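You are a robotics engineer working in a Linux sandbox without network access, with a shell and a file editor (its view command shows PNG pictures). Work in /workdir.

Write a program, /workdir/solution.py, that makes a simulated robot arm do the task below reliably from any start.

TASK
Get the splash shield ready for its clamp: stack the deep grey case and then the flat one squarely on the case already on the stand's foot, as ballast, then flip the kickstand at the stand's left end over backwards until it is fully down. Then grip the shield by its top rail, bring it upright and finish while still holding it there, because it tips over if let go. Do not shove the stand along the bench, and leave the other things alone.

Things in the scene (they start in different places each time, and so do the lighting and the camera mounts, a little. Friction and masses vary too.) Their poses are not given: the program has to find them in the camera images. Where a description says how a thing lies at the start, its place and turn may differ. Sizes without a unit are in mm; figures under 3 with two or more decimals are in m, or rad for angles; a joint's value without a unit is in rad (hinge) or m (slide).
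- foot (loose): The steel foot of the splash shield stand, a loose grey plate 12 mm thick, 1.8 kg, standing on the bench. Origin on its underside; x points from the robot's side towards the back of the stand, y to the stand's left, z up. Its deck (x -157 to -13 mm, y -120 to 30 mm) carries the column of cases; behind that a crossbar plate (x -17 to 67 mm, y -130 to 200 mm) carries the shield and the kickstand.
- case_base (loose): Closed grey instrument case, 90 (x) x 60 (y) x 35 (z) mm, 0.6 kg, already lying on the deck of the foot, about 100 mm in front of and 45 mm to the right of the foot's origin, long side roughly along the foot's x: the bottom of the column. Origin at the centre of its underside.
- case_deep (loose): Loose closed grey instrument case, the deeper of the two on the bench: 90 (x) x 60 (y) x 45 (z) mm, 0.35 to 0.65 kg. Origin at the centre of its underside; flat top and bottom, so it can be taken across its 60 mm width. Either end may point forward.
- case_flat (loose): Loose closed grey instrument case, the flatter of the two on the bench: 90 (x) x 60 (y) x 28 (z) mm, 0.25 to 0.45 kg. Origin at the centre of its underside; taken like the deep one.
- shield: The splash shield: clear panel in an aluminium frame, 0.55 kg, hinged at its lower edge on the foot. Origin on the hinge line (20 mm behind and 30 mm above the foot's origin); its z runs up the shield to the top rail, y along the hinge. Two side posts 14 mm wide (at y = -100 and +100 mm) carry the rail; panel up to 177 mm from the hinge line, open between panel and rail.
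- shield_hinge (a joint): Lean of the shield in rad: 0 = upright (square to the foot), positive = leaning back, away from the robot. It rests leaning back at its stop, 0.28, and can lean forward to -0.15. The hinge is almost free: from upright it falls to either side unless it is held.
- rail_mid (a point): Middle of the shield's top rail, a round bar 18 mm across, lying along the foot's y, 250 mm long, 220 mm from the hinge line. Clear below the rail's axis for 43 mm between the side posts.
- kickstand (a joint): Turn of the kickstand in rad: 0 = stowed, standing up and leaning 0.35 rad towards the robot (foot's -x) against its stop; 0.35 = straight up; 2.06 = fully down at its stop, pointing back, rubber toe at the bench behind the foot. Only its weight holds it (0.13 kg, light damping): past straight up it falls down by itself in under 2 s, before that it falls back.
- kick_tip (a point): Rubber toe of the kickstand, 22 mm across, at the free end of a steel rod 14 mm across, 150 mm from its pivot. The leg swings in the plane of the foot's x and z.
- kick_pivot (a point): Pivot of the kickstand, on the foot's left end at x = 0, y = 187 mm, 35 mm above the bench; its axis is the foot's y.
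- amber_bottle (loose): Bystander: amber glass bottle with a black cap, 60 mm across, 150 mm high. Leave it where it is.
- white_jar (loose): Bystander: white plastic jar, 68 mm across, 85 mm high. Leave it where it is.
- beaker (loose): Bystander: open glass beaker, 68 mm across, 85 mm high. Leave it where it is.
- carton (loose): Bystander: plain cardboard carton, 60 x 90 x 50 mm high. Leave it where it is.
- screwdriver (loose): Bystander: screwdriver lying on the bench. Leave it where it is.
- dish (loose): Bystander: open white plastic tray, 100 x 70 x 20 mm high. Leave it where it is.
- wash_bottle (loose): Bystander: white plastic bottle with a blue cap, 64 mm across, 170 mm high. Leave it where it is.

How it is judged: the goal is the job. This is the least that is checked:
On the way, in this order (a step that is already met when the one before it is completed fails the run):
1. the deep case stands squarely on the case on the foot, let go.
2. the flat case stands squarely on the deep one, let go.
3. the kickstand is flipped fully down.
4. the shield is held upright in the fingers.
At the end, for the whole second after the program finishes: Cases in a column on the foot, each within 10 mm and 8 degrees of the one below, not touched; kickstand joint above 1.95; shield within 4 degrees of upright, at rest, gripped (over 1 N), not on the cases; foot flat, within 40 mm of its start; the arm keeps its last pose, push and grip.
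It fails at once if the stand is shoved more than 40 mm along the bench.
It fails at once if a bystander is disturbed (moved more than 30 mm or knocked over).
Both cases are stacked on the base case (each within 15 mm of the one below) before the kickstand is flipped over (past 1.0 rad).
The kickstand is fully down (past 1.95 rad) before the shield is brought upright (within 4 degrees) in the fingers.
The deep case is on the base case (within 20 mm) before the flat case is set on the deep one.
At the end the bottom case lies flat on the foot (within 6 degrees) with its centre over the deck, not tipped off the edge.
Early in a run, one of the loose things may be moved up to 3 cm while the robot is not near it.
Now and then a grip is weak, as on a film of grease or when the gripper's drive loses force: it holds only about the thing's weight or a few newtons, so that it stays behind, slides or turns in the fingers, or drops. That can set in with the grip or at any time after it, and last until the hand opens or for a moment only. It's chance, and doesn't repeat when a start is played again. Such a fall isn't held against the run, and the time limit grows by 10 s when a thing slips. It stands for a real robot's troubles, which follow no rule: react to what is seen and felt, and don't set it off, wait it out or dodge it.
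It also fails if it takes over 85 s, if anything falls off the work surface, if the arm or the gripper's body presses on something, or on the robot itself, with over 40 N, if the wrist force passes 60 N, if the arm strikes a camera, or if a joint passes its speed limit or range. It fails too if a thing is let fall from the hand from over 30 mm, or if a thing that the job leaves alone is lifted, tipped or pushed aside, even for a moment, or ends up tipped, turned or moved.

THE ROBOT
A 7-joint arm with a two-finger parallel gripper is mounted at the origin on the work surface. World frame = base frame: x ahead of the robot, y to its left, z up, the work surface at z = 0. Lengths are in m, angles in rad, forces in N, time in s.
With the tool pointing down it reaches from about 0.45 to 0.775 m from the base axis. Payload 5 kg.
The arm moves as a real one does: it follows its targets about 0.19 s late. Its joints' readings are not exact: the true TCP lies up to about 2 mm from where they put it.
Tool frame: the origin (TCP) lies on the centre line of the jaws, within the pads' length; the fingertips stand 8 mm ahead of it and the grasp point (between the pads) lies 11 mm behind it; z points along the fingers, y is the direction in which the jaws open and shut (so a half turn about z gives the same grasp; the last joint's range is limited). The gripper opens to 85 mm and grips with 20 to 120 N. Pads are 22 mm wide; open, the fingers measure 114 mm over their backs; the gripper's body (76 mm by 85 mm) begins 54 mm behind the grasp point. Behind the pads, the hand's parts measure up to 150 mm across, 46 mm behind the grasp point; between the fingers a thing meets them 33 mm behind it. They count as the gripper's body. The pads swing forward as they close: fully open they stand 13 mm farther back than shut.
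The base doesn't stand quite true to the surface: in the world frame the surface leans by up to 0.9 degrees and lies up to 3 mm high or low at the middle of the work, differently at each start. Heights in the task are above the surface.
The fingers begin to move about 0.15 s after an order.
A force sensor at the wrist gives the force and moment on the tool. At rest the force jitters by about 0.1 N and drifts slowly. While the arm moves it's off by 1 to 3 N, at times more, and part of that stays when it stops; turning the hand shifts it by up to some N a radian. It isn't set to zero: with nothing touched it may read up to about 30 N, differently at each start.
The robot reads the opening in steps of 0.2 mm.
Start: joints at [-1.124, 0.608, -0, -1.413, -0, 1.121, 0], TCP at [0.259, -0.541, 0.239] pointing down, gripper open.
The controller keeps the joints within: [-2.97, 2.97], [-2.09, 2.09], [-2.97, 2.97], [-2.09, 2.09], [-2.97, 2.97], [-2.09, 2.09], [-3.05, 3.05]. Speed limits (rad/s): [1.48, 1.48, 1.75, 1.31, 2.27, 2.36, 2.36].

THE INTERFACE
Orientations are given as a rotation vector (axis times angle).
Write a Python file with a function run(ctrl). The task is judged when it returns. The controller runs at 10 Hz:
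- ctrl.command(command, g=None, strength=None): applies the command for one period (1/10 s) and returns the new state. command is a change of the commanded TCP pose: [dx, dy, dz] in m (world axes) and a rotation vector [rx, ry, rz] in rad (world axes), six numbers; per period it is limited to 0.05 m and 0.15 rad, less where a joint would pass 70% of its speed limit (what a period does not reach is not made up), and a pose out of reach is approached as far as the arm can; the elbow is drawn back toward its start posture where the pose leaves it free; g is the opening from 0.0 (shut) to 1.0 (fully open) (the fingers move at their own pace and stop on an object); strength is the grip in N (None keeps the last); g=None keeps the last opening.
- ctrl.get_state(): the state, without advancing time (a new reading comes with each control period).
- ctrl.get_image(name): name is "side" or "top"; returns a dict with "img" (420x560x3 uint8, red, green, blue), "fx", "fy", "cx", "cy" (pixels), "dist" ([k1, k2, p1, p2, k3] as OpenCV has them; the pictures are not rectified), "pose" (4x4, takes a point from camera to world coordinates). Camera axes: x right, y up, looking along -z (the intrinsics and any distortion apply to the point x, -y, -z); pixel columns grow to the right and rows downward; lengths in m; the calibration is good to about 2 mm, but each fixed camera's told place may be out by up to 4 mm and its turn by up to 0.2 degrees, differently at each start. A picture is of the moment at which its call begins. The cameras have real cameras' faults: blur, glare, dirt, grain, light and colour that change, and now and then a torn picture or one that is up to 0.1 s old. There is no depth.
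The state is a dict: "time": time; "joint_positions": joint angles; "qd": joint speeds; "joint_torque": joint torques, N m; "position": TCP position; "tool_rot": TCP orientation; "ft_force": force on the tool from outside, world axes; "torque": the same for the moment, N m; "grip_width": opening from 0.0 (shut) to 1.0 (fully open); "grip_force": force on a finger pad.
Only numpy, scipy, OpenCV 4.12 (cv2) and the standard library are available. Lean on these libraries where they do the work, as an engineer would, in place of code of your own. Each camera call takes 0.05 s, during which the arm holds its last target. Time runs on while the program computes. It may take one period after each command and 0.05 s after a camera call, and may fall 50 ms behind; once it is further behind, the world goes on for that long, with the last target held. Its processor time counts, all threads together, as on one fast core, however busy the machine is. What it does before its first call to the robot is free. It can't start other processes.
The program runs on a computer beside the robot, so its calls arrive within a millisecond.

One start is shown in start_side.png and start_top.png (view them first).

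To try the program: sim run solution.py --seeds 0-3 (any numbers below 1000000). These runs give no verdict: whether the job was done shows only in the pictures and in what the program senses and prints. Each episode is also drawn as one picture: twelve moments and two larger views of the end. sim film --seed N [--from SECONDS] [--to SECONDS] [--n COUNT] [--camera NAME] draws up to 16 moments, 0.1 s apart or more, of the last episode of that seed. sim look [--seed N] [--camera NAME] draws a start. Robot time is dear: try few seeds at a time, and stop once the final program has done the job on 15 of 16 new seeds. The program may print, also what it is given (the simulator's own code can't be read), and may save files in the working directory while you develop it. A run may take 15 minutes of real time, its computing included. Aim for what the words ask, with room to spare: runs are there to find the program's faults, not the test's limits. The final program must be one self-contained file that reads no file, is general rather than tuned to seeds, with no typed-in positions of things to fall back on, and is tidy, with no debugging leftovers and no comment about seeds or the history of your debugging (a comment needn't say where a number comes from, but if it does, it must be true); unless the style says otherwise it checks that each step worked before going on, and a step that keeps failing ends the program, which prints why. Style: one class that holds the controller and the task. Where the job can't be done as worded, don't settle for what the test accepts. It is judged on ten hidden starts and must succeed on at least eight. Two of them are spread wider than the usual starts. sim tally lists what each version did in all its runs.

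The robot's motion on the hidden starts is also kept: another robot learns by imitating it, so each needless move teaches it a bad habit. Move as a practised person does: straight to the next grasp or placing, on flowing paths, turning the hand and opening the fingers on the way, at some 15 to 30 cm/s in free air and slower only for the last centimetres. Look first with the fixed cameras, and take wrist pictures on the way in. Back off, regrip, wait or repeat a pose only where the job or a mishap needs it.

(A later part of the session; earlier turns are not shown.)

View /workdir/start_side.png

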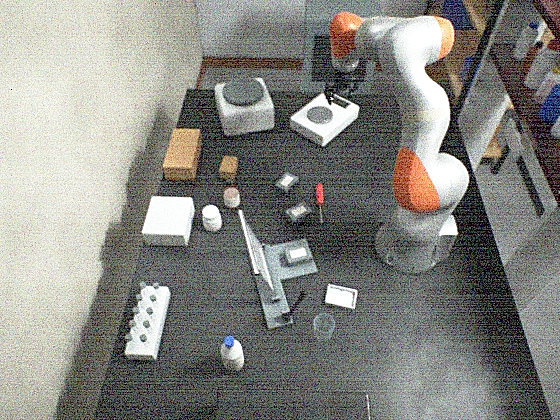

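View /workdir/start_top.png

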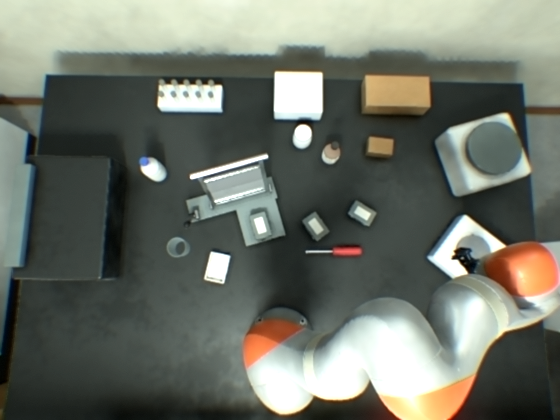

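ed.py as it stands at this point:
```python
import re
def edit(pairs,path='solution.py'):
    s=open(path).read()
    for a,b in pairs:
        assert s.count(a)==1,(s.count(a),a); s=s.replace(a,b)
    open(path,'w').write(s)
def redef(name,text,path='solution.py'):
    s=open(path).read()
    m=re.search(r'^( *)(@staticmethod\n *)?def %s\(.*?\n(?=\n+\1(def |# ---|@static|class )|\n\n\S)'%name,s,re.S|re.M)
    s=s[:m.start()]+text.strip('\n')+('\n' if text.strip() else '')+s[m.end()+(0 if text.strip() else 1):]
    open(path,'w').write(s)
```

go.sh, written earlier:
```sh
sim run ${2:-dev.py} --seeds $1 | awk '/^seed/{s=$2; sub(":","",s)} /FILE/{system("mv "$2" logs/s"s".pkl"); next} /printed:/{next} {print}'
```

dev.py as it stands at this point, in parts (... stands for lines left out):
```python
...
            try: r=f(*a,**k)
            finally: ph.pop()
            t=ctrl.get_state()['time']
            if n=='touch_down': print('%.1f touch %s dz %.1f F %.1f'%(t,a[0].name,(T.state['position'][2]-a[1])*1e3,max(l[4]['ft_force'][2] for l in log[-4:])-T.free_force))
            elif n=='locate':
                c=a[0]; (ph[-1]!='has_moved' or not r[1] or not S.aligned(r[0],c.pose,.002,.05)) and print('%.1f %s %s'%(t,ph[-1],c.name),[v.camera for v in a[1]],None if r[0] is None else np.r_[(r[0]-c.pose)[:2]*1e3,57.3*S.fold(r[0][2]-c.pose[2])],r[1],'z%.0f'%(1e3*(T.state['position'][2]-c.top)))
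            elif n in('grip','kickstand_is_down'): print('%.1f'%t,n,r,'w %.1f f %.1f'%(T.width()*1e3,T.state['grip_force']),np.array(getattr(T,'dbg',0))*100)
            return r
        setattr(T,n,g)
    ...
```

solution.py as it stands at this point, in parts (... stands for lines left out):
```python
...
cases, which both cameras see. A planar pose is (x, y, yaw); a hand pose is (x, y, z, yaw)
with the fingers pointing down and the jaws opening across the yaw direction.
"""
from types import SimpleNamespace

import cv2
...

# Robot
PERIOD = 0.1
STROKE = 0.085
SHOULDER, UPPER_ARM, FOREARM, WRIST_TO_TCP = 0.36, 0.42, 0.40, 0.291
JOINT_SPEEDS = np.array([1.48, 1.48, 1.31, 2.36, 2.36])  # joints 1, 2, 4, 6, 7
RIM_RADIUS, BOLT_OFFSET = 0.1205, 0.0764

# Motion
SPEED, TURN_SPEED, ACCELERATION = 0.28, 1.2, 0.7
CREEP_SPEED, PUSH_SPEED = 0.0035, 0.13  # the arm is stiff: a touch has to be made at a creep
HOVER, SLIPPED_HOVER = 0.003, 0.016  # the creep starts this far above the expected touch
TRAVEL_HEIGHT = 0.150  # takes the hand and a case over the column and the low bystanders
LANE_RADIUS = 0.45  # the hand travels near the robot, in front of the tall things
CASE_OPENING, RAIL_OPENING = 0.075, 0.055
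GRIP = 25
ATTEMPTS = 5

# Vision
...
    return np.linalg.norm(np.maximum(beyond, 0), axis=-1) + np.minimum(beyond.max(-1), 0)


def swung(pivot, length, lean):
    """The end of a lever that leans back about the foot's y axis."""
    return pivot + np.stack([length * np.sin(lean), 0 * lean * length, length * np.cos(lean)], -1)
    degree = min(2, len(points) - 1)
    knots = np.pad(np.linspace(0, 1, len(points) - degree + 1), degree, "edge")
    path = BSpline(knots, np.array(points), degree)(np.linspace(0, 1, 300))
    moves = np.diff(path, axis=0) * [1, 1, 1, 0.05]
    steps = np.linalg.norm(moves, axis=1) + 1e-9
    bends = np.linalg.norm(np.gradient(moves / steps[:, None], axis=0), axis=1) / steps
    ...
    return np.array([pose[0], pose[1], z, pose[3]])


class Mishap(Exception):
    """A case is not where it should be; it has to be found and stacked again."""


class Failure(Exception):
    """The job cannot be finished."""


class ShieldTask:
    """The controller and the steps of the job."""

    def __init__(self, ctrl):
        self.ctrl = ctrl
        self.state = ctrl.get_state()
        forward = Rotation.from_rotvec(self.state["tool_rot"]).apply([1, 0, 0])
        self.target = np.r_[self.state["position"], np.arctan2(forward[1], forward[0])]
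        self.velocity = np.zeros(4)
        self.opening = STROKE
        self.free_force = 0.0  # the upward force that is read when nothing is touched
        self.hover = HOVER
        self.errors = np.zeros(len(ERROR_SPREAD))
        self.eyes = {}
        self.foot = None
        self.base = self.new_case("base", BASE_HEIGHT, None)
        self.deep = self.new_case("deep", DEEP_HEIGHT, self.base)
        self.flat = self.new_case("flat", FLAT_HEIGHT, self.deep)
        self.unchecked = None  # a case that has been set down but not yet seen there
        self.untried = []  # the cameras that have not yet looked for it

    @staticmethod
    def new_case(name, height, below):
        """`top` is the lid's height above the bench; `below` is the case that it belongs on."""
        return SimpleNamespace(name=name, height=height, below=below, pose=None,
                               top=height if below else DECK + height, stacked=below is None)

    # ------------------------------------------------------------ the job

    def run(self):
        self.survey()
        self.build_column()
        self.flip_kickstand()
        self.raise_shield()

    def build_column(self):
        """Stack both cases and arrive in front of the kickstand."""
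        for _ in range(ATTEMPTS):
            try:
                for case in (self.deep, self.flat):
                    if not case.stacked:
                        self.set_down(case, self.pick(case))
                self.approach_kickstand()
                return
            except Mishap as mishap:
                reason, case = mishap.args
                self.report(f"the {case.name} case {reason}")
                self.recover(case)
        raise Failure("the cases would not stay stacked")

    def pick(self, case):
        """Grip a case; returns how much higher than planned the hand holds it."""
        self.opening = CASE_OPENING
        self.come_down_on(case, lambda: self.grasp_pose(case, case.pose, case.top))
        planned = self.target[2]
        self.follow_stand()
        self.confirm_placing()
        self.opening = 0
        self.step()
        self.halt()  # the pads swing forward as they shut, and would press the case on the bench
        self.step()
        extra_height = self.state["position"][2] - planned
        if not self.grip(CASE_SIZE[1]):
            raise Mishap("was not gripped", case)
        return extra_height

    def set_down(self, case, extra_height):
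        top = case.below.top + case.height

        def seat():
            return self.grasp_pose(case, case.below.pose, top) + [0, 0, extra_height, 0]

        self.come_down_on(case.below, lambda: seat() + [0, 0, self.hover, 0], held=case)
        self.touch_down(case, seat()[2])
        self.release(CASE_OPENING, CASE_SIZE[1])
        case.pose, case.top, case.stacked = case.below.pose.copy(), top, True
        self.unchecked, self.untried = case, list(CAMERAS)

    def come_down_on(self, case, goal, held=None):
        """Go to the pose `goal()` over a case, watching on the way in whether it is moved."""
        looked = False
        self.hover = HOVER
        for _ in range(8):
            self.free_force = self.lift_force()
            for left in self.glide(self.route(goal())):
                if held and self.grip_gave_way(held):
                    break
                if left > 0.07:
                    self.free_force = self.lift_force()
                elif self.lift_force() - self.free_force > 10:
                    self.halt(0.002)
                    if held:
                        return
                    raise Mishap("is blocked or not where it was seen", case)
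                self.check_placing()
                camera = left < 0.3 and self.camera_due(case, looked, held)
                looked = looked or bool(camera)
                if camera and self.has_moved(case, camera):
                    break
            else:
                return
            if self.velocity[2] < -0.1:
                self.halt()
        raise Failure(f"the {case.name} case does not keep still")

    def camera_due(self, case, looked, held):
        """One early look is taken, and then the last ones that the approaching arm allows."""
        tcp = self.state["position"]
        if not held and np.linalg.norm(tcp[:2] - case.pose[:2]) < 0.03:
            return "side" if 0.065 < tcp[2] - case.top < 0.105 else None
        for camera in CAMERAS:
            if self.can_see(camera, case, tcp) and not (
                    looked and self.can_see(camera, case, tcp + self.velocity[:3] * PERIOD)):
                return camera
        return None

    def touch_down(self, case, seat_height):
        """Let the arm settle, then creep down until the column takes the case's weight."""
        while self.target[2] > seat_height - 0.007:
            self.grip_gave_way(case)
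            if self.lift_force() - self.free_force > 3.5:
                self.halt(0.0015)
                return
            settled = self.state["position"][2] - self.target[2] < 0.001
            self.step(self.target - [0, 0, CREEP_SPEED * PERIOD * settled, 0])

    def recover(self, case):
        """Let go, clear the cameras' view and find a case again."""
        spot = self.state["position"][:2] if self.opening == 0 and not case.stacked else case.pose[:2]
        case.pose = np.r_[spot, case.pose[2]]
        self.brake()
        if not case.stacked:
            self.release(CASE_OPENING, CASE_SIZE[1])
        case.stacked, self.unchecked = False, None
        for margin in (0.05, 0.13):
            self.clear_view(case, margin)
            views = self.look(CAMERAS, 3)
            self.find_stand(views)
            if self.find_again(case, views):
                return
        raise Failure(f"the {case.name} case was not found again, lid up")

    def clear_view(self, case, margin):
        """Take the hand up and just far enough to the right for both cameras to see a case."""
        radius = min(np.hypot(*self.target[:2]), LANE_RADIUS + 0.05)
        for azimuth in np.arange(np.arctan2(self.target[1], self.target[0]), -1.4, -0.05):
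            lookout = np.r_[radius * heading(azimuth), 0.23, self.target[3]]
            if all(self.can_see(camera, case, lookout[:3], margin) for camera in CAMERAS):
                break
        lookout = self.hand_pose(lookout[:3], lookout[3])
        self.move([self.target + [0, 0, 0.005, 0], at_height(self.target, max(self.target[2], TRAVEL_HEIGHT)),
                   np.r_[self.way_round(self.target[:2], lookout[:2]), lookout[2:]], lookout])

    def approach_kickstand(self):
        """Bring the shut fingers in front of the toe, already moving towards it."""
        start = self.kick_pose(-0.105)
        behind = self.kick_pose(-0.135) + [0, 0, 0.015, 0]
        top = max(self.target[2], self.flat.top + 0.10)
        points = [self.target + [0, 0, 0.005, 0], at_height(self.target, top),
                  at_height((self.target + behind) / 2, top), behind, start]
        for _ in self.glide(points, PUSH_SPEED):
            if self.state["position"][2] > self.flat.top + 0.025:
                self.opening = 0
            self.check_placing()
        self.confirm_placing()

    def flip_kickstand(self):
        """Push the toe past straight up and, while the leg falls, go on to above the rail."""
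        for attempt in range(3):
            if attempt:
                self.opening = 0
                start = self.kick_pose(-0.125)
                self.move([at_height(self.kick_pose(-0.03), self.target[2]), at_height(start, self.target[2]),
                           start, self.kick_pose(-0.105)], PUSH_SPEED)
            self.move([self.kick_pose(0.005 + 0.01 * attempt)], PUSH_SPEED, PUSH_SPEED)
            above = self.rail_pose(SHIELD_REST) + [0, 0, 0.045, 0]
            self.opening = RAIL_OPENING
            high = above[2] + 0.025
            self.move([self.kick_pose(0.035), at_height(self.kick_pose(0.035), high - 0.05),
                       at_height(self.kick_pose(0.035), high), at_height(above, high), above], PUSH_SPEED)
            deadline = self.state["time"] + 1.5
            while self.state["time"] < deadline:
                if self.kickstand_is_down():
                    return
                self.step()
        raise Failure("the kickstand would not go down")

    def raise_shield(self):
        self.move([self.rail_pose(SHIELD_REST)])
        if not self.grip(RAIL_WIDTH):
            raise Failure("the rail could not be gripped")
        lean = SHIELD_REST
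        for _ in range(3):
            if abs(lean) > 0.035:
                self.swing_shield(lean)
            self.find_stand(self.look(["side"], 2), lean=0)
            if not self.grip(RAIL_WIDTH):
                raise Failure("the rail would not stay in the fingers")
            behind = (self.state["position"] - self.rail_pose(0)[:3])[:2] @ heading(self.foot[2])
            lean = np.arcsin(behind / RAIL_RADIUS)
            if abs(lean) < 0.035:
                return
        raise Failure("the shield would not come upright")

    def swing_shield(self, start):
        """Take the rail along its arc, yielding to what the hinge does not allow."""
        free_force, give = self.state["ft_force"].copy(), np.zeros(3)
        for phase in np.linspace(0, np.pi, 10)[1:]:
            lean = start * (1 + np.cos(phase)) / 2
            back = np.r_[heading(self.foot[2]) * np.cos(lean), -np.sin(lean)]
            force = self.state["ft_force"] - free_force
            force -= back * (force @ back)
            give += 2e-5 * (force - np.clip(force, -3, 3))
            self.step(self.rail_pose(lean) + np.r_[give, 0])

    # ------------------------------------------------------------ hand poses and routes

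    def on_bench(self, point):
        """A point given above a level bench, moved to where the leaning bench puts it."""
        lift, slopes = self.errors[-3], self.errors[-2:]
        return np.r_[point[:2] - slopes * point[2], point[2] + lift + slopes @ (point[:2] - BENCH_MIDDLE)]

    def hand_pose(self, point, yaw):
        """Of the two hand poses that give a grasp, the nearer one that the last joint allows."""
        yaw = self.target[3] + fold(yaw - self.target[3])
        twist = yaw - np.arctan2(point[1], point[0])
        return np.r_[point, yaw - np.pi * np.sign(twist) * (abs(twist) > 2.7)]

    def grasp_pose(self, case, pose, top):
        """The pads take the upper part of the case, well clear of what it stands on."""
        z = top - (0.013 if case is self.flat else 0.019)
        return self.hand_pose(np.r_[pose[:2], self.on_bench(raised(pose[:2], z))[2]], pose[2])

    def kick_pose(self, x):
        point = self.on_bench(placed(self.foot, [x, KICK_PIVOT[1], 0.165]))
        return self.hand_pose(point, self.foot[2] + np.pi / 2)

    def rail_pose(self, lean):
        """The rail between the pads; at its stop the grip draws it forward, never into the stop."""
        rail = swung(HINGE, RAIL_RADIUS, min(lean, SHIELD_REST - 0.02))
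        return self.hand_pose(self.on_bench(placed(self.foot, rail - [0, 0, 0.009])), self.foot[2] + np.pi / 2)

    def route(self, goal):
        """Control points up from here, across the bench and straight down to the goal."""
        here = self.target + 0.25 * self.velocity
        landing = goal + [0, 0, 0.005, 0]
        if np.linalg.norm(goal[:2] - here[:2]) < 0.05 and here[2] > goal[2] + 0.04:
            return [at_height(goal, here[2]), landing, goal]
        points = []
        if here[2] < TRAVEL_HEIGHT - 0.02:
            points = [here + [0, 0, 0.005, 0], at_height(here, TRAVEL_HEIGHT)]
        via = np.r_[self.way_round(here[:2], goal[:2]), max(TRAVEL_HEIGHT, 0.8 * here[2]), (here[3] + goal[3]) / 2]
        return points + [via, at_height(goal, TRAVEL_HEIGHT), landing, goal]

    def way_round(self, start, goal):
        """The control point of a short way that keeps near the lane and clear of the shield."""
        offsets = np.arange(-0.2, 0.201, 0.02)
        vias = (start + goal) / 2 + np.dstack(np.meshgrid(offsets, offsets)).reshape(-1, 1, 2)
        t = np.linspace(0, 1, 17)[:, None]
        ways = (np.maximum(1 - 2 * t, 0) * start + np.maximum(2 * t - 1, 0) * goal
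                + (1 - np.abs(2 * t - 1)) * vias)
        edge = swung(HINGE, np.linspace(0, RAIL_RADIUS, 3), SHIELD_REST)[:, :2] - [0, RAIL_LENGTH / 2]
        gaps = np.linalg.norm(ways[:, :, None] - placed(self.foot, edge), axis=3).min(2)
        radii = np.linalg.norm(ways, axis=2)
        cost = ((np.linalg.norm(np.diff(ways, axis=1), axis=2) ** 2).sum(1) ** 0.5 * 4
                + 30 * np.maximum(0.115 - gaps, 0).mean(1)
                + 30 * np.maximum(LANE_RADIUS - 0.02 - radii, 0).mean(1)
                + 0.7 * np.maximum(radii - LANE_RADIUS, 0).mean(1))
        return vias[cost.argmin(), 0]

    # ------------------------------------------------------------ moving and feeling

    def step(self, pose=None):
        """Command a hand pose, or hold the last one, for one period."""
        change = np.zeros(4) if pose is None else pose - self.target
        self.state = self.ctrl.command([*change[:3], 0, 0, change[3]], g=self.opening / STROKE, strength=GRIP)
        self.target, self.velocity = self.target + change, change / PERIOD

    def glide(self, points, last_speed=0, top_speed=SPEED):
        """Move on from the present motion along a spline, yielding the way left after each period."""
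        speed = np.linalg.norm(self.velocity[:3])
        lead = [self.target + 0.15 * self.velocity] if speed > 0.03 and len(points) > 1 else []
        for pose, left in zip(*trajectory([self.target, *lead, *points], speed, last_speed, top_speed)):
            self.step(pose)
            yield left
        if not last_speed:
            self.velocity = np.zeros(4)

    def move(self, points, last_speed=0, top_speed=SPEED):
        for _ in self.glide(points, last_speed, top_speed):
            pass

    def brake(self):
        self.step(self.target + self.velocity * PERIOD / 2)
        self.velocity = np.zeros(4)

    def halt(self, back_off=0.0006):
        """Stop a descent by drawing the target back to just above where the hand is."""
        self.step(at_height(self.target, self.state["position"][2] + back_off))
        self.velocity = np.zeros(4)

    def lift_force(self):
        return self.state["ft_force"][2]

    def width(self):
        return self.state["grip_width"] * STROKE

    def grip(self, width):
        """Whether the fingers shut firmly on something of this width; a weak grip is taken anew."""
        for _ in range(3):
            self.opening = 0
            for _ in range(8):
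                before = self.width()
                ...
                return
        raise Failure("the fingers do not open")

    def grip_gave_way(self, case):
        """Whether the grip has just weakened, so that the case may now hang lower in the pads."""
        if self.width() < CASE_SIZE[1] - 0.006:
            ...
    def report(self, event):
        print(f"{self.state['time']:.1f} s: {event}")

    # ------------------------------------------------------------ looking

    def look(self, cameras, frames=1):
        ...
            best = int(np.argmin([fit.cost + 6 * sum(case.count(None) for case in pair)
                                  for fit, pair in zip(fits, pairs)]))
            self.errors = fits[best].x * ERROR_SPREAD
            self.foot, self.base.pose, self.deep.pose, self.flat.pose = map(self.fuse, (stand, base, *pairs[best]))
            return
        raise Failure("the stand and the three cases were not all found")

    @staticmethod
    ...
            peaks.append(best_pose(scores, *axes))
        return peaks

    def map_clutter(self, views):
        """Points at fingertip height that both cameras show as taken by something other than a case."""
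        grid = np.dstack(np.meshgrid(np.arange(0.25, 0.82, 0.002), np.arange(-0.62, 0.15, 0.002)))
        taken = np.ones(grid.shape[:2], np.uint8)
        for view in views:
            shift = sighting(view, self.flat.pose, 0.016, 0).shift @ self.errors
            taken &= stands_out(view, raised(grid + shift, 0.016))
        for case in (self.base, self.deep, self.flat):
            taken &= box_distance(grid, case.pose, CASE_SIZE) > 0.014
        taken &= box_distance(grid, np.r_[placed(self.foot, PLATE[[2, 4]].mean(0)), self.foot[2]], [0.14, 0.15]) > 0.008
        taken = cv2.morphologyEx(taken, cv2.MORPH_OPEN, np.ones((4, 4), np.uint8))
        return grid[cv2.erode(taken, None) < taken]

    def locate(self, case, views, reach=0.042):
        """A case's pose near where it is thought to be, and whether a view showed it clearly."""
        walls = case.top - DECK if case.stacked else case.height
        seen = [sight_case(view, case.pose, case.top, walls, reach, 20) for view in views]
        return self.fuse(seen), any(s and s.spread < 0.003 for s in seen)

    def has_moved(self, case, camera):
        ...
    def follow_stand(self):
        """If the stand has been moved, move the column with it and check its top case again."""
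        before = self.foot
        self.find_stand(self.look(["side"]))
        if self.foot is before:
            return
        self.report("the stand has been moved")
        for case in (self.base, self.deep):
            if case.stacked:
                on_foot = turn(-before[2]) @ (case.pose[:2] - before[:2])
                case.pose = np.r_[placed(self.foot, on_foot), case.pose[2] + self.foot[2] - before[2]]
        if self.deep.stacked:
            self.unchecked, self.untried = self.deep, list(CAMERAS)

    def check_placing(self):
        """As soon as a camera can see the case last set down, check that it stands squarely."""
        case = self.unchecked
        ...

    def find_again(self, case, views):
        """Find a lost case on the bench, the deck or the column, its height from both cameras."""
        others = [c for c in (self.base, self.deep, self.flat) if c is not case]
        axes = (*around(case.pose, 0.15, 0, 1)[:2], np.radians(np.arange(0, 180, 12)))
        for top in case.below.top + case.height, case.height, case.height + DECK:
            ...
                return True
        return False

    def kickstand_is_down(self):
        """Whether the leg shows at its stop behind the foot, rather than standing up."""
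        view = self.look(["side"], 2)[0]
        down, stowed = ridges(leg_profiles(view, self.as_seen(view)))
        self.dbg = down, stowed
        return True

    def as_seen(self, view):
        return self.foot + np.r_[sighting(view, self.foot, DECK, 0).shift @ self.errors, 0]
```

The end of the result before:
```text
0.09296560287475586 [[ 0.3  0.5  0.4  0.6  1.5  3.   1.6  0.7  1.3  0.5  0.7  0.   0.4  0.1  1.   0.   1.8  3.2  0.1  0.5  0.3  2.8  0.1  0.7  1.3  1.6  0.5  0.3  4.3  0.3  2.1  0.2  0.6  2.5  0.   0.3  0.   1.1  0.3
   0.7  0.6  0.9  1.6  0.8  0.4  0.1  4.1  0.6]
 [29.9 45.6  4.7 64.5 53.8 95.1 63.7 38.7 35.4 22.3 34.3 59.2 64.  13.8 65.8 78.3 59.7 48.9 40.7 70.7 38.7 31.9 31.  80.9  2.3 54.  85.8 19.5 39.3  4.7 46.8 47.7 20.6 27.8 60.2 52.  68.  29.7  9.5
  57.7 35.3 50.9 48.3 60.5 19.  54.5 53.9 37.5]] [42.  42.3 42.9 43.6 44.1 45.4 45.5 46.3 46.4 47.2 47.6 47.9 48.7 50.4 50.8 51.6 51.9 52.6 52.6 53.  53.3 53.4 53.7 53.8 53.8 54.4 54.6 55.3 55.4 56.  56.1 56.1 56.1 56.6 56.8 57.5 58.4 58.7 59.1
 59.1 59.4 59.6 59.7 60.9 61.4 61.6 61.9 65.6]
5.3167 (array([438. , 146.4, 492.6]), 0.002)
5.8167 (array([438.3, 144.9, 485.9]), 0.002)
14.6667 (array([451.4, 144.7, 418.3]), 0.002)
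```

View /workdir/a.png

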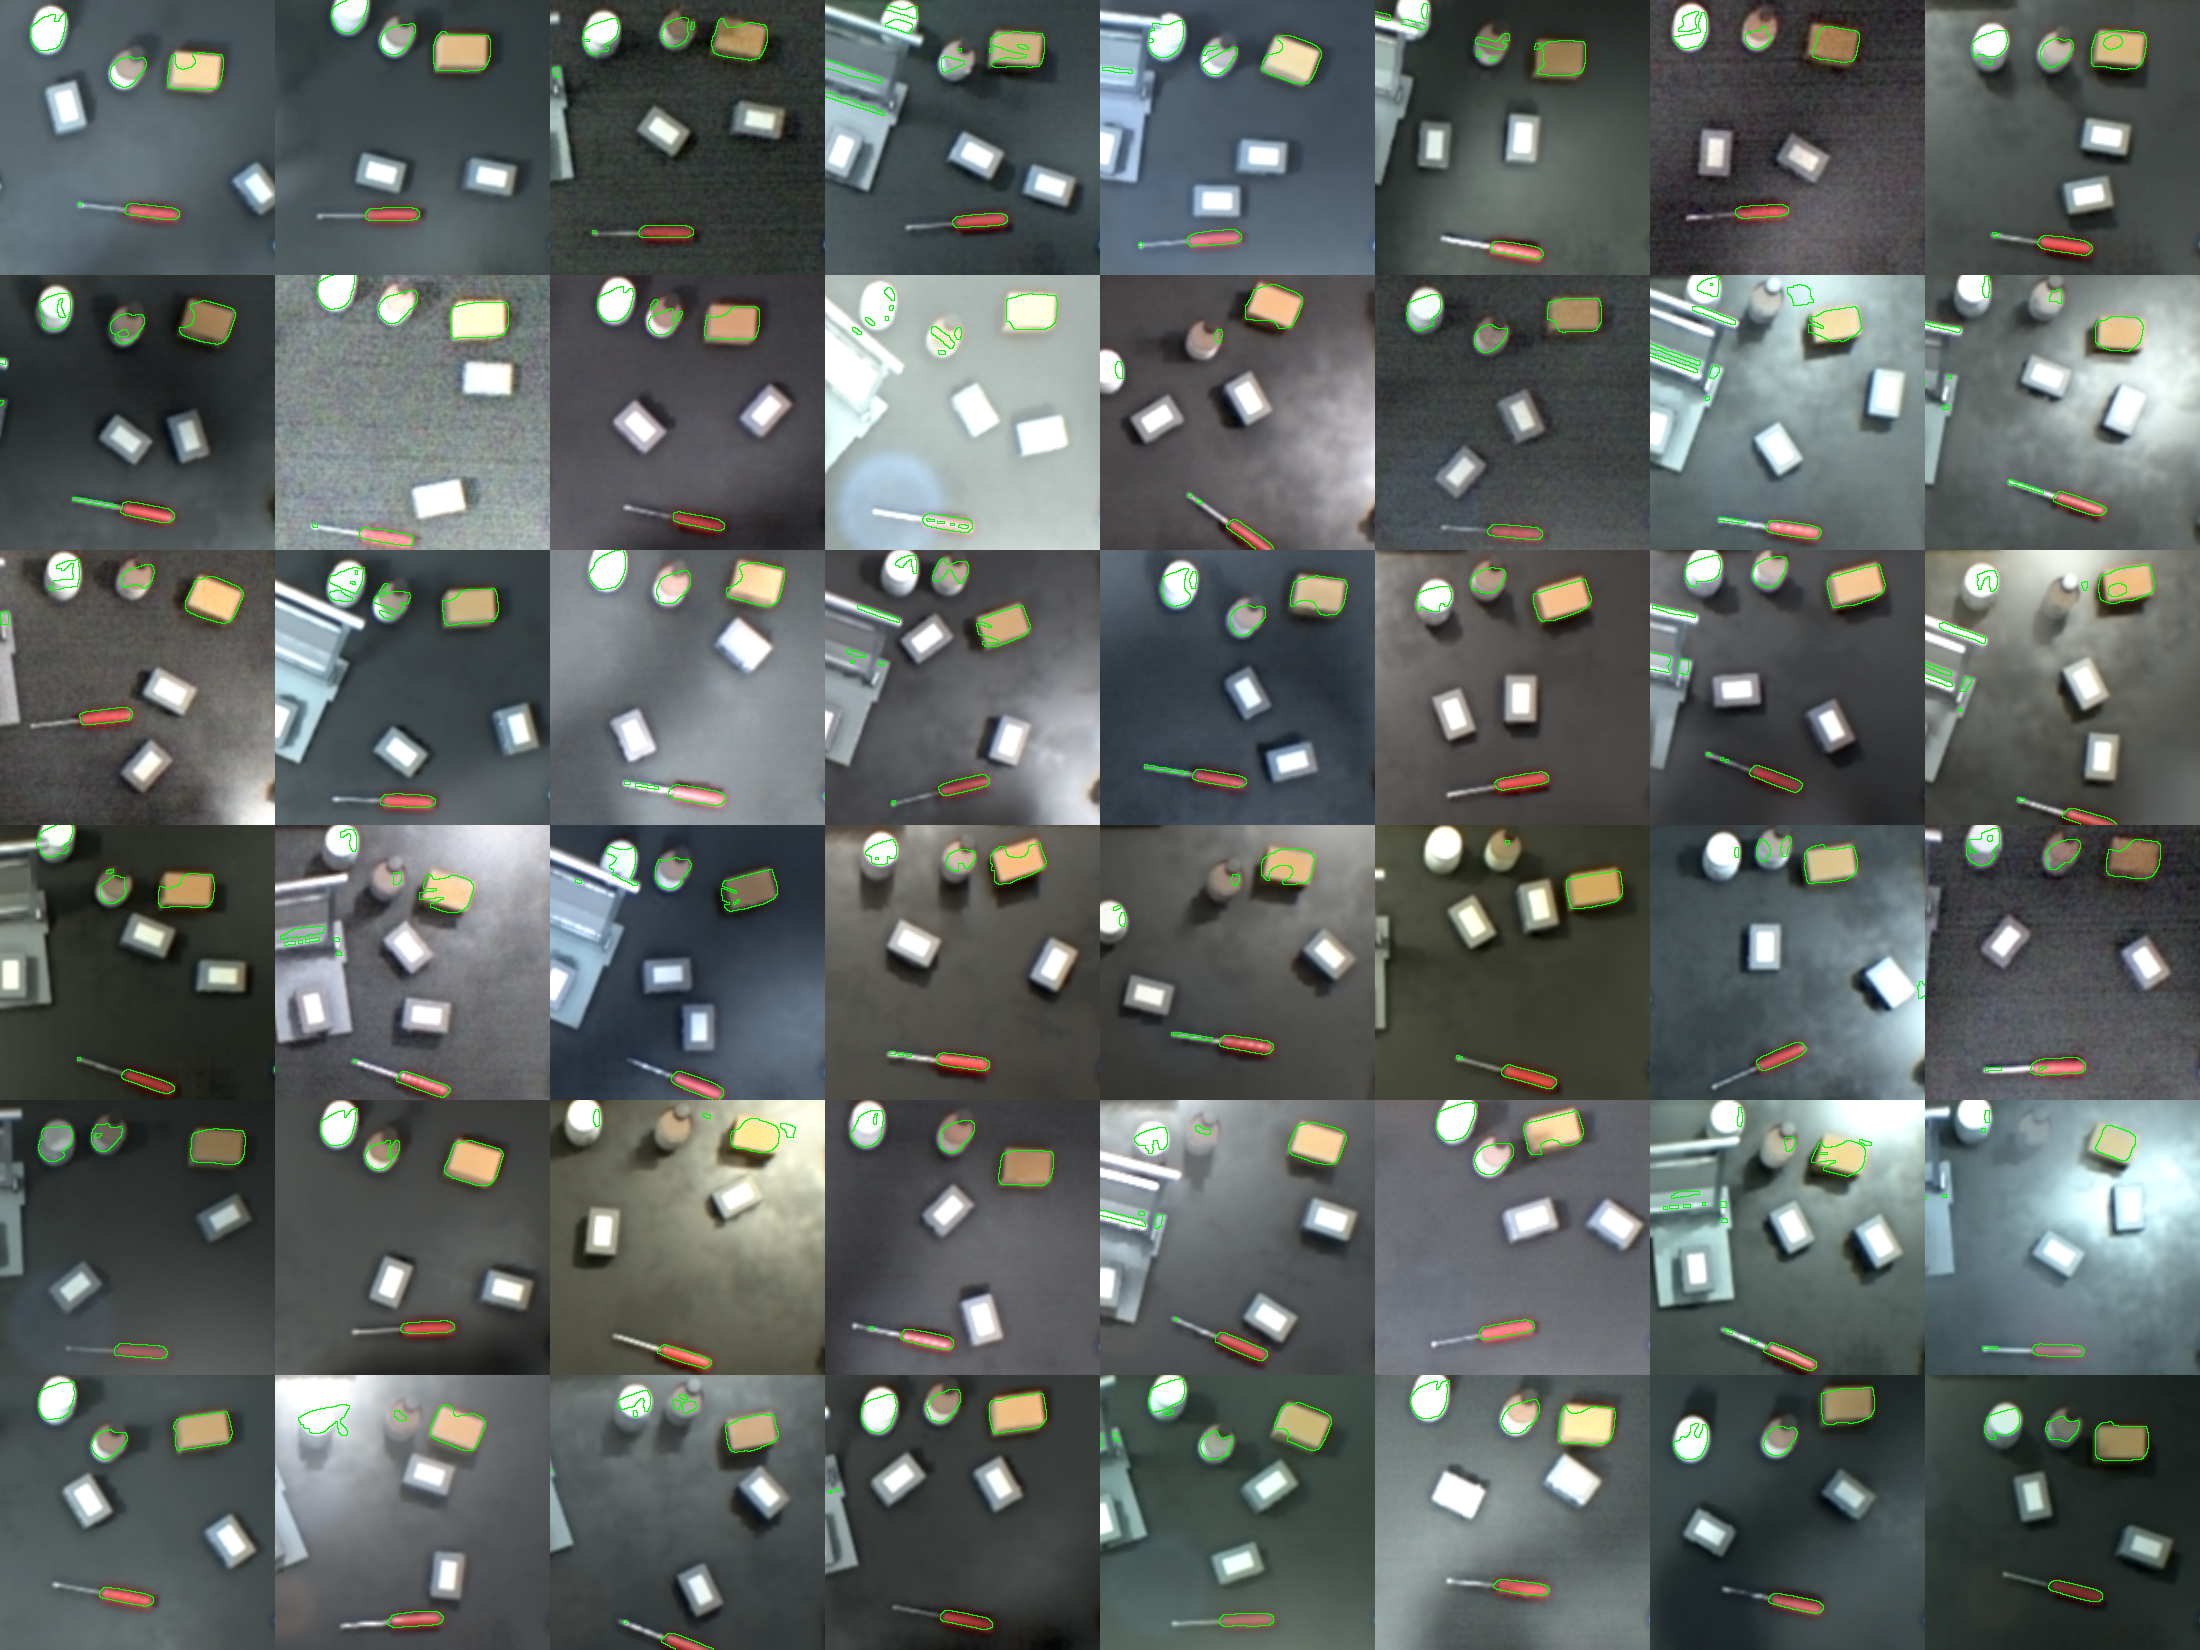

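```bash
cd /workdir; python3 - <<'E'
s=open('solution.py').read()
a=s.index('class Mishap'); b=s.index('    # ------------------------------------------------------------ looking')
new='''class Mishap(Exception):
    """A case (the second argument) is not where it should be and has to be found again."""


class Failure(Exception):
    """The job cannot be finished."""


class ShieldTask:
    """The controller and the steps of the job."""

    def __init__(self, ctrl):
        self.ctrl = ctrl
        self.state = ctrl.get_state()
        forward = Rotation.from_rotvec(self.state["tool_rot"]).apply([1, 0, 0])
        self.target = np.r_[self.state["position"], np.arctan2(forward[1], forward[0])]
        self.velocity = np.zeros(4)
        self.opening = STROKE
        self.free_force = 0.0  # the upward force that is read while nothing is touched
        self.errors = np.zeros(len(ERROR_SPREAD))
        self.eyes = {}
        self.foot = self.clutter = self.grasp = None
        self.base = self.new_case("base", BASE_HEIGHT, None)
        self.deep = self.new_case("deep", DEEP_HEIGHT, self.base)
        self.flat = self.new_case("flat", FLAT_HEIGHT, self.deep)
        self.cases = self.base, self.deep, self.flat
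        self.unchecked = None  # a case that has been set down but not yet seen there
        self.untried = []  # the cameras that have not yet looked for it

    @staticmethod
    def new_case(name, height, below):
        """`top` is the lid's height above the bench, and `below` the case that it belongs on.

        The hand holds it `depth` under the lid, well clear of what it stands on.
        """
        return SimpleNamespace(name=name, height=height, below=below, pose=None, stacked=below is None,
                               top=height if below else DECK + height, depth=height / 2)

    def report(self, event):
        print(f"{self.state['time']:.1f} s: {event}")

    # ------------------------------------------------------------ the job

    def run(self):
        self.survey()
        self.build_column()
        self.flip_kickstand()
        self.raise_shield()
        self.report("the shield is held upright")

    def build_column(self):
        """Stack both cases and arrive in front of the kickstand."""
        for _ in range(ATTEMPTS):
            try:
                for case in (self.deep, self.flat):
                    if not case.stacked:
                        self.pick(case)
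                        self.set_down(case)
                self.approach_kickstand()
                return
            except Mishap as mishap:
                reason, case = mishap.args
                self.report(f"the {case.name} case {reason}")
                self.recover(case)
        raise Failure("the cases would not stay stacked")

    def pick(self, case):
        for _ in range(ATTEMPTS):
            self.grasp = self.plan_grasp(case, case.pose)
            if self.grasp.room < 0.001 and self.push_clear(case):
                continue
            if self.grasp.room < -0.002:
                raise Failure(f"there is no room for the fingers beside the {case.name} case")
            goal = self.case_pose(case.pose, case.top - case.depth, self.grasp.along, self.grasp.aside)
            if self.come_down_on(case, goal, self.grasp.opening):
                break
        else:
            raise Failure(f"the {case.name} case could not be reached")
        self.follow_stand()
        self.confirm_placing()
        self.opening = 0
        self.step()
        self.halt()  # the pads swing forward as they shut, and would press the case on the bench
        self.step()
        self.grasp.rise = self.state["position"][2] - goal[2]
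        if not self.grip(CASE_SIZE[1]):
            raise Mishap("was not gripped", case)

    def push_clear(self, case):
        """Push a hemmed-in case by one end to where the fingers fit; False if there is no way."""
        obstacles = self.obstacles(case)
        pushes = []
        for yaw in case.pose[2] + np.array([0, np.pi]):
            start = case.pose[:2] - (CASE_SIZE[0] / 2 + 0.018) * heading(yaw)
            if clearance(obstacles, np.r_[start, yaw], [PAD_WIDTH, PUSH_OPENING + 2 * FINGER]) < 0.003:
                continue
            for slant, length in product((-0.26, 0, 0.26), (0.03, 0.05, 0.07)):
                way = length * heading(yaw + slant)
                poses = case.pose + np.outer([0, 0.3, 0.6, 1], np.r_[way, 0])
                gaps = [clearance(obstacles, pose, CASE_SIZE) for pose in poses]
                room = self.plan_grasp(case, poses[-1]).room
                if (min(gaps[1:]) >= min(gaps[0] + 0.001, 0.004) and room > 0.003
                        and all(INNER_REACH < np.hypot(*xy) < OUTER_REACH for xy in (start, start + way))):
                    pushes.append((room - 0.02 * length, start, way, yaw))
        if not pushes:
            return False
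        self.report(f"the {case.name} case is hemmed in")
        _, start, way, yaw = max(pushes, key=lambda push: push[0])
        behind = self.case_pose(np.r_[start, yaw], case.top - case.height + 0.019)
        if self.come_down_on(case, behind, PUSH_OPENING):
            slack = np.r_[0.007 * heading(yaw), 0, 0]
            self.move([behind + slack, behind + slack + np.r_[way, 0, 0]], top_speed=0.06)
            self.step()
            self.move([self.target - slack])
            case.pose = case.pose + np.r_[way, 0]
        return True

    def set_down(self, case):
        """Carry a case to the column and lower it until the column bears it."""
        top = case.below.top + case.height
        for _ in range(ATTEMPTS):
            seat = self.case_pose(case.below.pose, top - case.depth + self.grasp.rise, self.grasp.along)
            if self.come_down_on(case.below, seat + [0, 0, 0.003, 0], held=case):
                break
        else:
            raise Failure("the column could not be reached")
        while self.target[2] > seat[2] - 0.011:
            self.check_hold(case)
            self.ease_grip()
            # A case that hangs low or askew slides level in the eased pads before it is let go.
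            early = self.state["position"][2] > seat[2] + 0.005
            if self.lift_force() - self.free_force > (40 if early else 6):
                break
            self.step(self.target - [0, 0, TOUCH_SPEED * PERIOD, 0])
        self.opening = CASE_OPENING
        self.halt()
        self.release(CASE_OPENING, CASE_SIZE[1])
        case.pose, case.top, case.stacked = case.below.pose.copy(), top, True
        self.ask_check(case)

    def come_down_on(self, case, goal, opening=None, held=None):
        """Go to a hand pose at a case; False if on the way in it is seen to have been moved."""
        looked, lowest = False, self.state["position"][2] + 0.03
        self.free_force = self.lift_force()
        for left in self.glide(self.route(goal), TOUCH_SPEED if held else 0):
            if held:
                self.check_hold(held)
                if left < 0.05:
                    self.ease_grip()
            elif self.state["position"][2] > min(lowest, case.top + 0.04):
                self.opening = opening
            if left > 0.05:
                self.free_force = self.lift_force()
            elif self.lift_force() - self.free_force > (40 if held else 10):
                self.halt(0.003)
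                if held:
                    return True
                raise Mishap("is blocked or not where it was seen", case)
            self.check_placing()
            camera = left < 0.3 and self.camera_due(case, looked, held)
            looked = looked or bool(camera)
            if camera and self.has_moved(case, camera):
                if self.velocity[2] < -0.1:
                    self.halt()
                return False
        return True

    def recover(self, case):
        """Let go of a case, clear the cameras' view and find it again."""
        self.brake()
        if not case.stacked:
            self.release(self.grasp.opening, CASE_SIZE[1])
            if np.linalg.norm(self.target[:2] - case.pose[:2]) > 0.04:
                case.pose = np.r_[self.state["position"][:2], self.target[3]]
            elif self.is_left_behind(case):
                return
        case.stacked, self.unchecked = False, None
        for margin in (0.05, 0.13):
            self.clear_view(case, margin)
            if self.find_again(case, self.look(CAMERAS, 3)):
                if case is self.flat and not aligned(case.pose, self.deep.pose, 0.06, np.pi):
                    self.ask_check(self.deep)
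                return
        raise Failure(f"the {case.name} case was not found again with its lid up")

    def is_left_behind(self, case):
        """Whether, seen under the raised hand, a case still stands where it was gripped."""
        self.move([at_height(self.target, max(self.target[2], case.top + 0.105))])
        self.step()
        pose, clear = self.locate(case, self.look(["side"], 2))
        if clear and aligned(pose, case.pose, 0.008, 0.15):
            case.pose = pose
        return case.pose is pose

    def clear_view(self, case, margin):
        """Take the hand up and just far enough to the right for both cameras to see a case."""
        radius = np.clip(np.hypot(*self.target[:2]), LANE_RADIUS, LANE_RADIUS + 0.05)
        for azimuth in np.arange(np.arctan2(self.target[1], self.target[0]), -1.4, -0.05):
            lookout = np.r_[radius * heading(azimuth), 0.20]
            if all(self.can_see(camera, case, lookout, margin) for camera in CAMERAS):
                break
        lookout = self.hand_pose(lookout, self.target[3])
        self.move([self.target + [0, 0, 0.005, 0], at_height(self.target, max(self.target[2], 0.18)),
                   np.r_[self.way_round(self.target[:2], lookout[:2]), lookout[2:]], lookout])

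    def approach_kickstand(self):
        """Bring the shut fingers in front of the toe, already moving towards it."""
        behind = self.kick_pose(-0.130) + [0, 0, 0.010, 0]
        top = max(self.target[2], self.flat.top + 0.09)
        points = [self.target + [0, 0, 0.005, 0], at_height(self.target, top),
                  at_height((self.target + behind) / 2, top), behind, self.kick_pose(-0.100)]
        for _ in self.glide(points, PUSH_SPEED):
            if self.state["position"][2] > self.flat.top + 0.025:
                self.opening = 0
            self.check_placing()
        self.confirm_placing()

    def flip_kickstand(self):
        """Push the toe past straight up and, while the leg falls, go on to above the rail."""
        for attempt in range(3):
            above = self.rail_pose(SHIELD_REST) + [0, 0, 0.04, 0]
            high = above[2] + 0.025
            if attempt:
                self.report("the kickstand is not down")
                self.opening, behind = 0, self.kick_pose(-0.125)
                self.move([at_height(above, high), at_height(behind, high), behind, self.kick_pose(-0.100)], PUSH_SPEED)
            self.move([self.kick_pose(0.01 * attempt)], PUSH_SPEED, PUSH_SPEED)
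            past = self.kick_pose(0.025 + 0.01 * attempt)
            for _ in self.glide([past, at_height(past, high - 0.06), at_height(past, high),
                                 at_height(above, high), above], PUSH_SPEED):
                if self.state["position"][2] > past[2] + 0.04:
                    self.opening = RAIL_OPENING
            for _ in range(5):
                if self.kickstand_is_down():
                    return
                self.step()
            self.find_stand(self.look(["side"], 3))
        raise Failure("the kickstand would not go down")

    def raise_shield(self):
        """Grip the rail, swing the shield up and check the grip and the lean."""
        self.move([self.rail_pose(SHIELD_REST)])
        if not self.grip(RAIL_WIDTH):
            raise Failure("the rail could not be gripped")
        lean = SHIELD_REST
        for _ in range(3):
            self.swing_shield(lean)
            self.find_stand(self.look(["side"], 3), lean=0)
            if not self.grip(RAIL_WIDTH):
                raise Failure("the rail would not stay in the fingers")
            behind = (self.state["position"] - self.rail_pose(0)[:3])[:2] @ heading(self.foot[2])
            lean = behind / RAIL_RADIUS
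            if abs(lean) < 0.035:
                return
        raise Failure("the shield would not come upright")

    def swing_shield(self, start):
        """Take the rail along its arc to upright, yielding to what the hinge does not allow."""
        free_force, give = self.state["ft_force"].copy(), np.zeros(3)
        for phase in np.linspace(0, np.pi, 10)[2:]:
            lean = start * (1 + np.cos(phase)) / 2
            back = np.r_[heading(self.foot[2]) * np.cos(lean), -np.sin(lean)]
            force = self.state["ft_force"] - free_force
            force -= back * (force @ back)
            give += 2e-5 * (force - np.clip(force, -3, 3))
            self.step(self.rail_pose(lean) + np.r_[give, 0])
        self.step()

    # ------------------------------------------------------------ hand poses and routes

    def on_bench(self, point):
        """A point given above a level bench, moved to where the leaning bench puts it."""
        lift, slopes = self.errors[-3], self.errors[-2:]
        return np.r_[point[:2] - slopes * point[2], point[2] + lift + slopes @ (point[:2] - BENCH_MIDDLE)]

    def hand_pose(self, point, yaw):
        """Of the two hand poses that give a grasp, the nearer one that the last joint allows."""
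        yaw = self.target[3] + fold(yaw - self.target[3])
        twist = yaw - np.arctan2(point[1], point[0])
        return np.r_[point, yaw - np.pi * np.sign(twist) * (abs(twist) > 2.6)]

    def case_pose(self, pose, z, along=0, aside=0):
        """The hand across a case at a height above the bench, shifted along and between the jaws."""
        hand = self.hand_pose(np.r_[pose[:2], self.on_bench(raised(pose[:2], z))[2]], pose[2])
        return hand + np.r_[turn(hand[3]) @ [along, aside], 0, 0]

    def kick_pose(self, x):
        point = self.on_bench(placed(self.foot, [x, KICK_PIVOT[1], 0.165]))
        return self.hand_pose(point, self.foot[2] + np.pi / 2)

    def rail_pose(self, lean):
        """The rail between the pads; at its stop the grip draws it forward, never into the stop."""
        rail = swung(HINGE, RAIL_RADIUS, min(lean, SHIELD_REST - 0.02))
        return self.hand_pose(self.on_bench(placed(self.foot, rail - [0, 0, 0.009])), self.foot[2] + np.pi / 2)

    def obstacles(self, case):
        """Points near a case that are taken at the height of the fingertips."""
        lid = np.dstack(np.meshgrid(*(np.arange(-s / 2, s / 2 + 1e-6, CELL) for s in CASE_SIZE))).reshape(-1, 2)
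        points = np.vstack([self.clutter] + [placed(other.pose, lid) for other in self.cases
                                             if other is not case and other.top > case.top - case.depth - 0.005])
        return points[np.linalg.norm(points - case.pose[:2], axis=1) < 0.16]

    def plan_grasp(self, case, pose):
        """The most central grasp that leaves the fingers room and the column within reach."""
        obstacles = self.obstacles(case)
        pose = np.r_[pose[:2], self.case_pose(pose, 0)[3]]
        obstacles = obstacles[box_distance(obstacles, pose, CASE_SIZE) < 0.03]
        seat_heading = heading(pose[2] + fold(case.below.pose[2] - pose[2]))
        grasps = []
        for along, (aside, opening) in product(np.arange(-0.03, 0.031, 0.01), JAW_SETTINGS):
            fingers = placed(pose, [[along, aside + side * (opening + FINGER) / 2] for side in (-1, 1)])
            room = min(0.007, *(clearance(obstacles, np.r_[xy, pose[2]], [PAD_WIDTH, FINGER]) for xy in fingers))
            radii = np.hypot(*(case.below.pose[:2] + along * seat_heading)), np.hypot(*fingers.mean(0))
            cost = (0.08 * abs(along) + 0.3 * abs(aside) - 0.2 * opening - room
                    + 2 * max(INNER_REACH - min(radii), 0))
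            grasps.append(SimpleNamespace(along=along, aside=aside, opening=opening, room=room, cost=cost, rise=0))
        return min(grasps, key=lambda grasp: grasp.cost)

'''
c=s.index('    def route(self'); d=s.index('    def wait_for_grip') if 'def wait_for_grip' in s else s.index('    def grip(self')
mid=s[c:s.index('    def grip_gave_way')]
mid+='''    def ease_grip(self):
        """Slacken the squeeze, so that a case slides in the pads when the stiff arm sets it down."""
        force = self.state["grip_force"]
        slack = (force - EASED_GRIP) / PAD_STIFFNESS
        if force < 2:
            self.opening = 0
        elif self.opening == 0 and slack > 0:
            self.opening = self.width() + slack
        elif abs(self.opening - self.width()) < 0.00015:
            self.opening += slack / 3

    def check_hold(self, case):
        if abs(self.width() - CASE_SIZE[1]) > 0.006:
            raise Mishap("slipped from the fingers", case)

'''
s=s[:a]+new+mid+s[b:]
# the copies further down are superseded
i=s.rindex('    def recover(') if s.count('    def recover(')>1 else None
assert i is None and s.count('def clear_view')==1
open('solution.py','w').write(s)
from ed import *
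edit([("from types import","from itertools import product\nfrom types import"),
("CREEP_SPEED, PUSH_SPEED = 0.0035, 0.13  # the arm is stiff: a touch has to be made at a creep\nHOVER, SLIPPED_HOVER = 0.003, 0.016  # the creep starts this far above the expected touch","TOUCH_SPEED, PUSH_SPEED = 0.015, 0.15"),
("CASE_OPENING, RAIL_OPENING = 0.075, 0.055","CASE_OPENING, PUSH_OPENING, RAIL_OPENING = 0.075, 0.030, 0.055\nJAW_SETTINGS = [(0, CASE_OPENING), (0, 0.068), (-0.004, CASE_OPENING), (0.004, CASE_OPENING)]  # shift, opening"),
("GRIP = 25","GRIP, EASED_GRIP = 25, 9"),
("ATTEMPTS = 5","ATTEMPTS = 6"),
("STROKE = 0.085\n","STROKE, PAD_WIDTH, FINGER = 0.085, 0.022, 0.010  # FINGER: thickness near the tip\nPAD_STIFFNESS = 35e3  # grip force lost, in N, per m of opening\nINNER_REACH, OUTER_REACH = 0.417, 0.775\n"),
("def swung(",'''def clearance(points, pose, size):
    return box_distance(points, pose, size).min(initial=1.0)


def swung('''),
("    moves = np.diff(path, axis=0)","""    nearest = np.sqrt(np.maximum(INNER_REACH ** 2 - (path[:, 2] + WRIST_TO_TCP - SHOULDER) ** 2, 0)) - 0.002
    path[:, :2] *= np.maximum(nearest / np.hypot(*path[:, :2].T), 1)[:, None]
    moves = np.diff(path, axis=0)"""),
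("s.spread < 0.003 for","s.spread < 0.002 for"),
("            self.unchecked, self.untried = self.deep, list(CAMERAS)","            self.ask_check(self.deep)"),
("    def check_placing(",'''    def ask_check(self, case):
        self.unchecked, self.untried = case, list(CAMERAS)

    def check_placing('''),
("map(self.fuse, (stand, base, *pairs[best]))\n","map(self.fuse, (stand, base, *pairs[best]))\n            self.clutter = self.map_clutter(views)\n"),
("for c in (self.base, self.deep, self.flat) if","for c in self.cases if"),
('''        self.find_stand(self.look(["side"]))
        if self.foot is before:
            return
''','''        for cameras, frames in (["side"], 1), (CAMERAS, 3):
            self.foot = before
            self.find_stand(self.look(cameras, frames))
            if self.foot is before:
                return
'''),
])
redef('map_clutter','''
    def map_clutter(self, views):
        """Points of the bench that both cameras show as taken by something other than the cases and the stand."""
        grid = np.dstack(np.meshgrid(np.arange(0.25, 0.82, 0.002), np.arange(-0.62, 0.15, 0.002)))
        taken = np.ones(grid.shape[:2], np.uint8)
        for view in views:
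            shift = self.as_seen(view, self.flat.pose, 0.016) - self.flat.pose
            taken &= stands_out(view, raised(grid + shift[:2], 0.016))
        for case in self.cases:
            taken &= box_distance(grid, case.pose, CASE_SIZE) > 0.014
        for middle, size in ((-0.085, -0.045), (0.16, 0.17)), ((0.085, 0.03), (0.22, 0.38)):
            taken &= box_distance(grid, np.r_[placed(self.foot, middle), self.foot[2]], size) > 0
        return grid[cv2.morphologyEx(taken, cv2.MORPH_OPEN, np.ones((5, 5), np.uint8)) > 0]
''')
redef('kickstand_is_down','''
    def kickstand_is_down(self):
        """Whether the leg shows at its stop behind the foot."""
        view = self.look(["side"])[0]
        down, stowed = ridges(leg_profiles(view, self.as_seen(view, self.foot, DECK)))
        return down > min(stowed + 0.03, 0.10)
''')
redef('as_seen','''
    def as_seen(self, view, pose, z):
        """Where a camera, with its errors, shows a pose at a height."""
        return pose + np.r_[sighting(view, pose, z, 0).shift @ self.errors, 0]
''')
edit([("            if n=='touch_down': print('%.1f touch %s dz %.1f F %.1f'%(t,a[0].name,(T.state['position'][2]-a[1])*1e3,max(l[4]['ft_force'][2] for l in log[-4:])-T.free_force))",
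"            if n=='set_down': print('%.1f set %s Fmax %.1f eased %.1f'%(t,a[0].name,max(l[4]['ft_force'][2] for l in log[-9:])-T.free_force,log[-5][4]['grip_force']))\n            elif n=='pick' and (abs(T.grasp.along)>.001 or T.grasp.room<.007 or T.grasp.aside): print(T.grasp)\n            elif n=='find_again': print('%.1f find_again'%t,r,a[0].pose*[1e3,1e3,57.3],a[0].top,a[0].stacked)"),
("elif n in('grip','kickstand_is_down')","elif n in('grip','kickstand_is_down') and not r"),(" recover "," recover push_clear ")],'dev.py')
E
sh go.sh 34,36,19,29
```

```text
seed 34: stopped at 2.44 s: the program stopped with an error, or used up its computing time (2.44 s, 0.64 s of it while the program computed)
  peaks (forces smoothed over 0.04 s; joint_speed as a share of its limit): {'wrist_N': 1.31, 'joint_speed': 0.4}
    Traceback (most recent call last):
      File "/workdir/dev.py", line 35, in run
        T.run(); print('DONE %.1f w %.1f f %.1f'%(T.state['time'],T.width()*1e3,T.state['grip_force']))
        ~~~~~^^
      File "solution.py", line 444, in run
        self.build_column()
        ~~~~~~~~~~~~~~~~~^^
      File "solution.py", line 455, in build_column
        self.pick(case)
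        ~~~~~~~~~^^^^^^
      File "/workdir/dev.py", line 21, in g
        try: r=f(*a,**k)
               ~^^^^^^^^
      File "solution.py", line 473, in pick
        if self.come_down_on(case, goal, self.grasp.opening):
           ~~~~~~~~~~~~~~~~~^^^^^^^^^^^^^^^^^^^^^^^^^^^^^^^^
      File "solution.py", line 558, in come_down_on
        camera = left < 0.3 and self.camera_due(case, looked, held)
                                ^^^^^^^^^^^^^^^
    AttributeError: 'ShieldTask' object has no attribute 'camera_due'
seed 36: stopped at 1.70 s: the program stopped with an error, or used up its computing time (1.7 s, 0.6 s of it while the program computed)
  peaks (forces smoothed over 0.04 s; joint_speed as a share of its limit): {'wrist_N': 1.33, 'joint_speed': 0.42}
    Traceback (most recent call last):
      File "/workdir/dev.py", line 35, in run
        T.run(); print('DONE %.1f w %.1f f %.1f'%(T.state['time'],T.width()*1e3,T.state['grip_force']))
        ~~~~~^^
      File "solution.py", line 444, in run
        self.build_column()
        ~~~~~~~~~~~~~~~~~^^
      File "solution.py", line 455, in build_column
        self.pick(case)
        ~~~~~~~~~^^^^^^
      File "/workdir/dev.py", line 21, in g
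        try: r=f(*a,**k)
               ~^^^^^^^^
      File "solution.py", line 473, in pick
        if self.come_down_on(case, goal, self.grasp.opening):
           ~~~~~~~~~~~~~~~~~^^^^^^^^^^^^^^^^^^^^^^^^^^^^^^^^
      File "solution.py", line 558, in come_down_on
        camera = left < 0.3 and self.camera_due(case, looked, held)
                                ^^^^^^^^^^^^^^^
    AttributeError: 'ShieldTask' object has no attribute 'camera_due'
seed 19: stopped at 1.62 s: the program stopped with an error, or used up its computing time (1.62 s, 0.72 s of it while the program computed)
  peaks (forces smoothed over 0.04 s; joint_speed as a share of its limit): {'wrist_N': 1.31, 'joint_speed': 0.35}
    Traceback (most recent call last):
      File "/workdir/dev.py", line 35, in run
        T.run(); print('DONE %.1f w %.1f f %.1f'%(T.state['time'],T.width()*1e3,T.state['grip_force']))
        ~~~~~^^
      File "solution.py", line 444, in run
        self.build_column()
        ~~~~~~~~~~~~~~~~~^^
      File "solution.py", line 455, in build_column
        self.pick(case)
        ~~~~~~~~~^^^^^^
      File "/workdir/dev.py", line 21, in g
        try: r=f(*a,**k)
               ~^^^^^^^^
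      File "solution.py", line 473, in pick
        if self.come_down_on(case, goal, self.grasp.opening):
           ~~~~~~~~~~~~~~~~~^^^^^^^^^^^^^^^^^^^^^^^^^^^^^^^^
      File "solution.py", line 558, in come_down_on
        camera = left < 0.3 and self.camera_due(case, looked, held)
                                ^^^^^^^^^^^^^^^
    AttributeError: 'ShieldTask' object has no attribute 'camera_due'
seed 29: stopped at 2.23 s: the program stopped with an error, or used up its computing time (2.23 s, 0.73 s of it while the program computed)
  peaks (forces smoothed over 0.04 s; joint_speed as a share of its limit): {'wrist_N': 1.4, 'joint_speed': 0.24}
    Traceback (most recent call last):
      File "/workdir/dev.py", line 35, in run
        T.run(); print('DONE %.1f w %.1f f %.1f'%(T.state['time'],T.width()*1e3,T.state['grip_force']))
        ~~~~~^^
      File "solution.py", line 444, in run
        self.build_column()
        ~~~~~~~~~~~~~~~~~^^
      File "solution.py", line 455, in build_column
        self.pick(case)
        ~~~~~~~~~^^^^^^
      File "/workdir/dev.py", line 21, in g
        try: r=f(*a,**k)
               ~^^^^^^^^
      File "solution.py", line 473, in pick
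        if self.come_down_on(case, goal, self.grasp.opening):
           ~~~~~~~~~~~~~~~~~^^^^^^^^^^^^^^^^^^^^^^^^^^^^^^^^
      File "solution.py", line 558, in come_down_on
        camera = left < 0.3 and self.camera_due(case, looked, held)
                                ^^^^^^^^^^^^^^^
    AttributeError: 'ShieldTask' object has no attribute 'camera_due'
seed 19 drawn, picture: /workdir/pics/film_65_19.png
seed 29 drawn, picture: /workdir/pics/film_65_29.png
seed 34 drawn, picture: /workdir/pics/film_65_34.png
seed 36 drawn, picture: /workdir/pics/film_65_36.png
4 run
```

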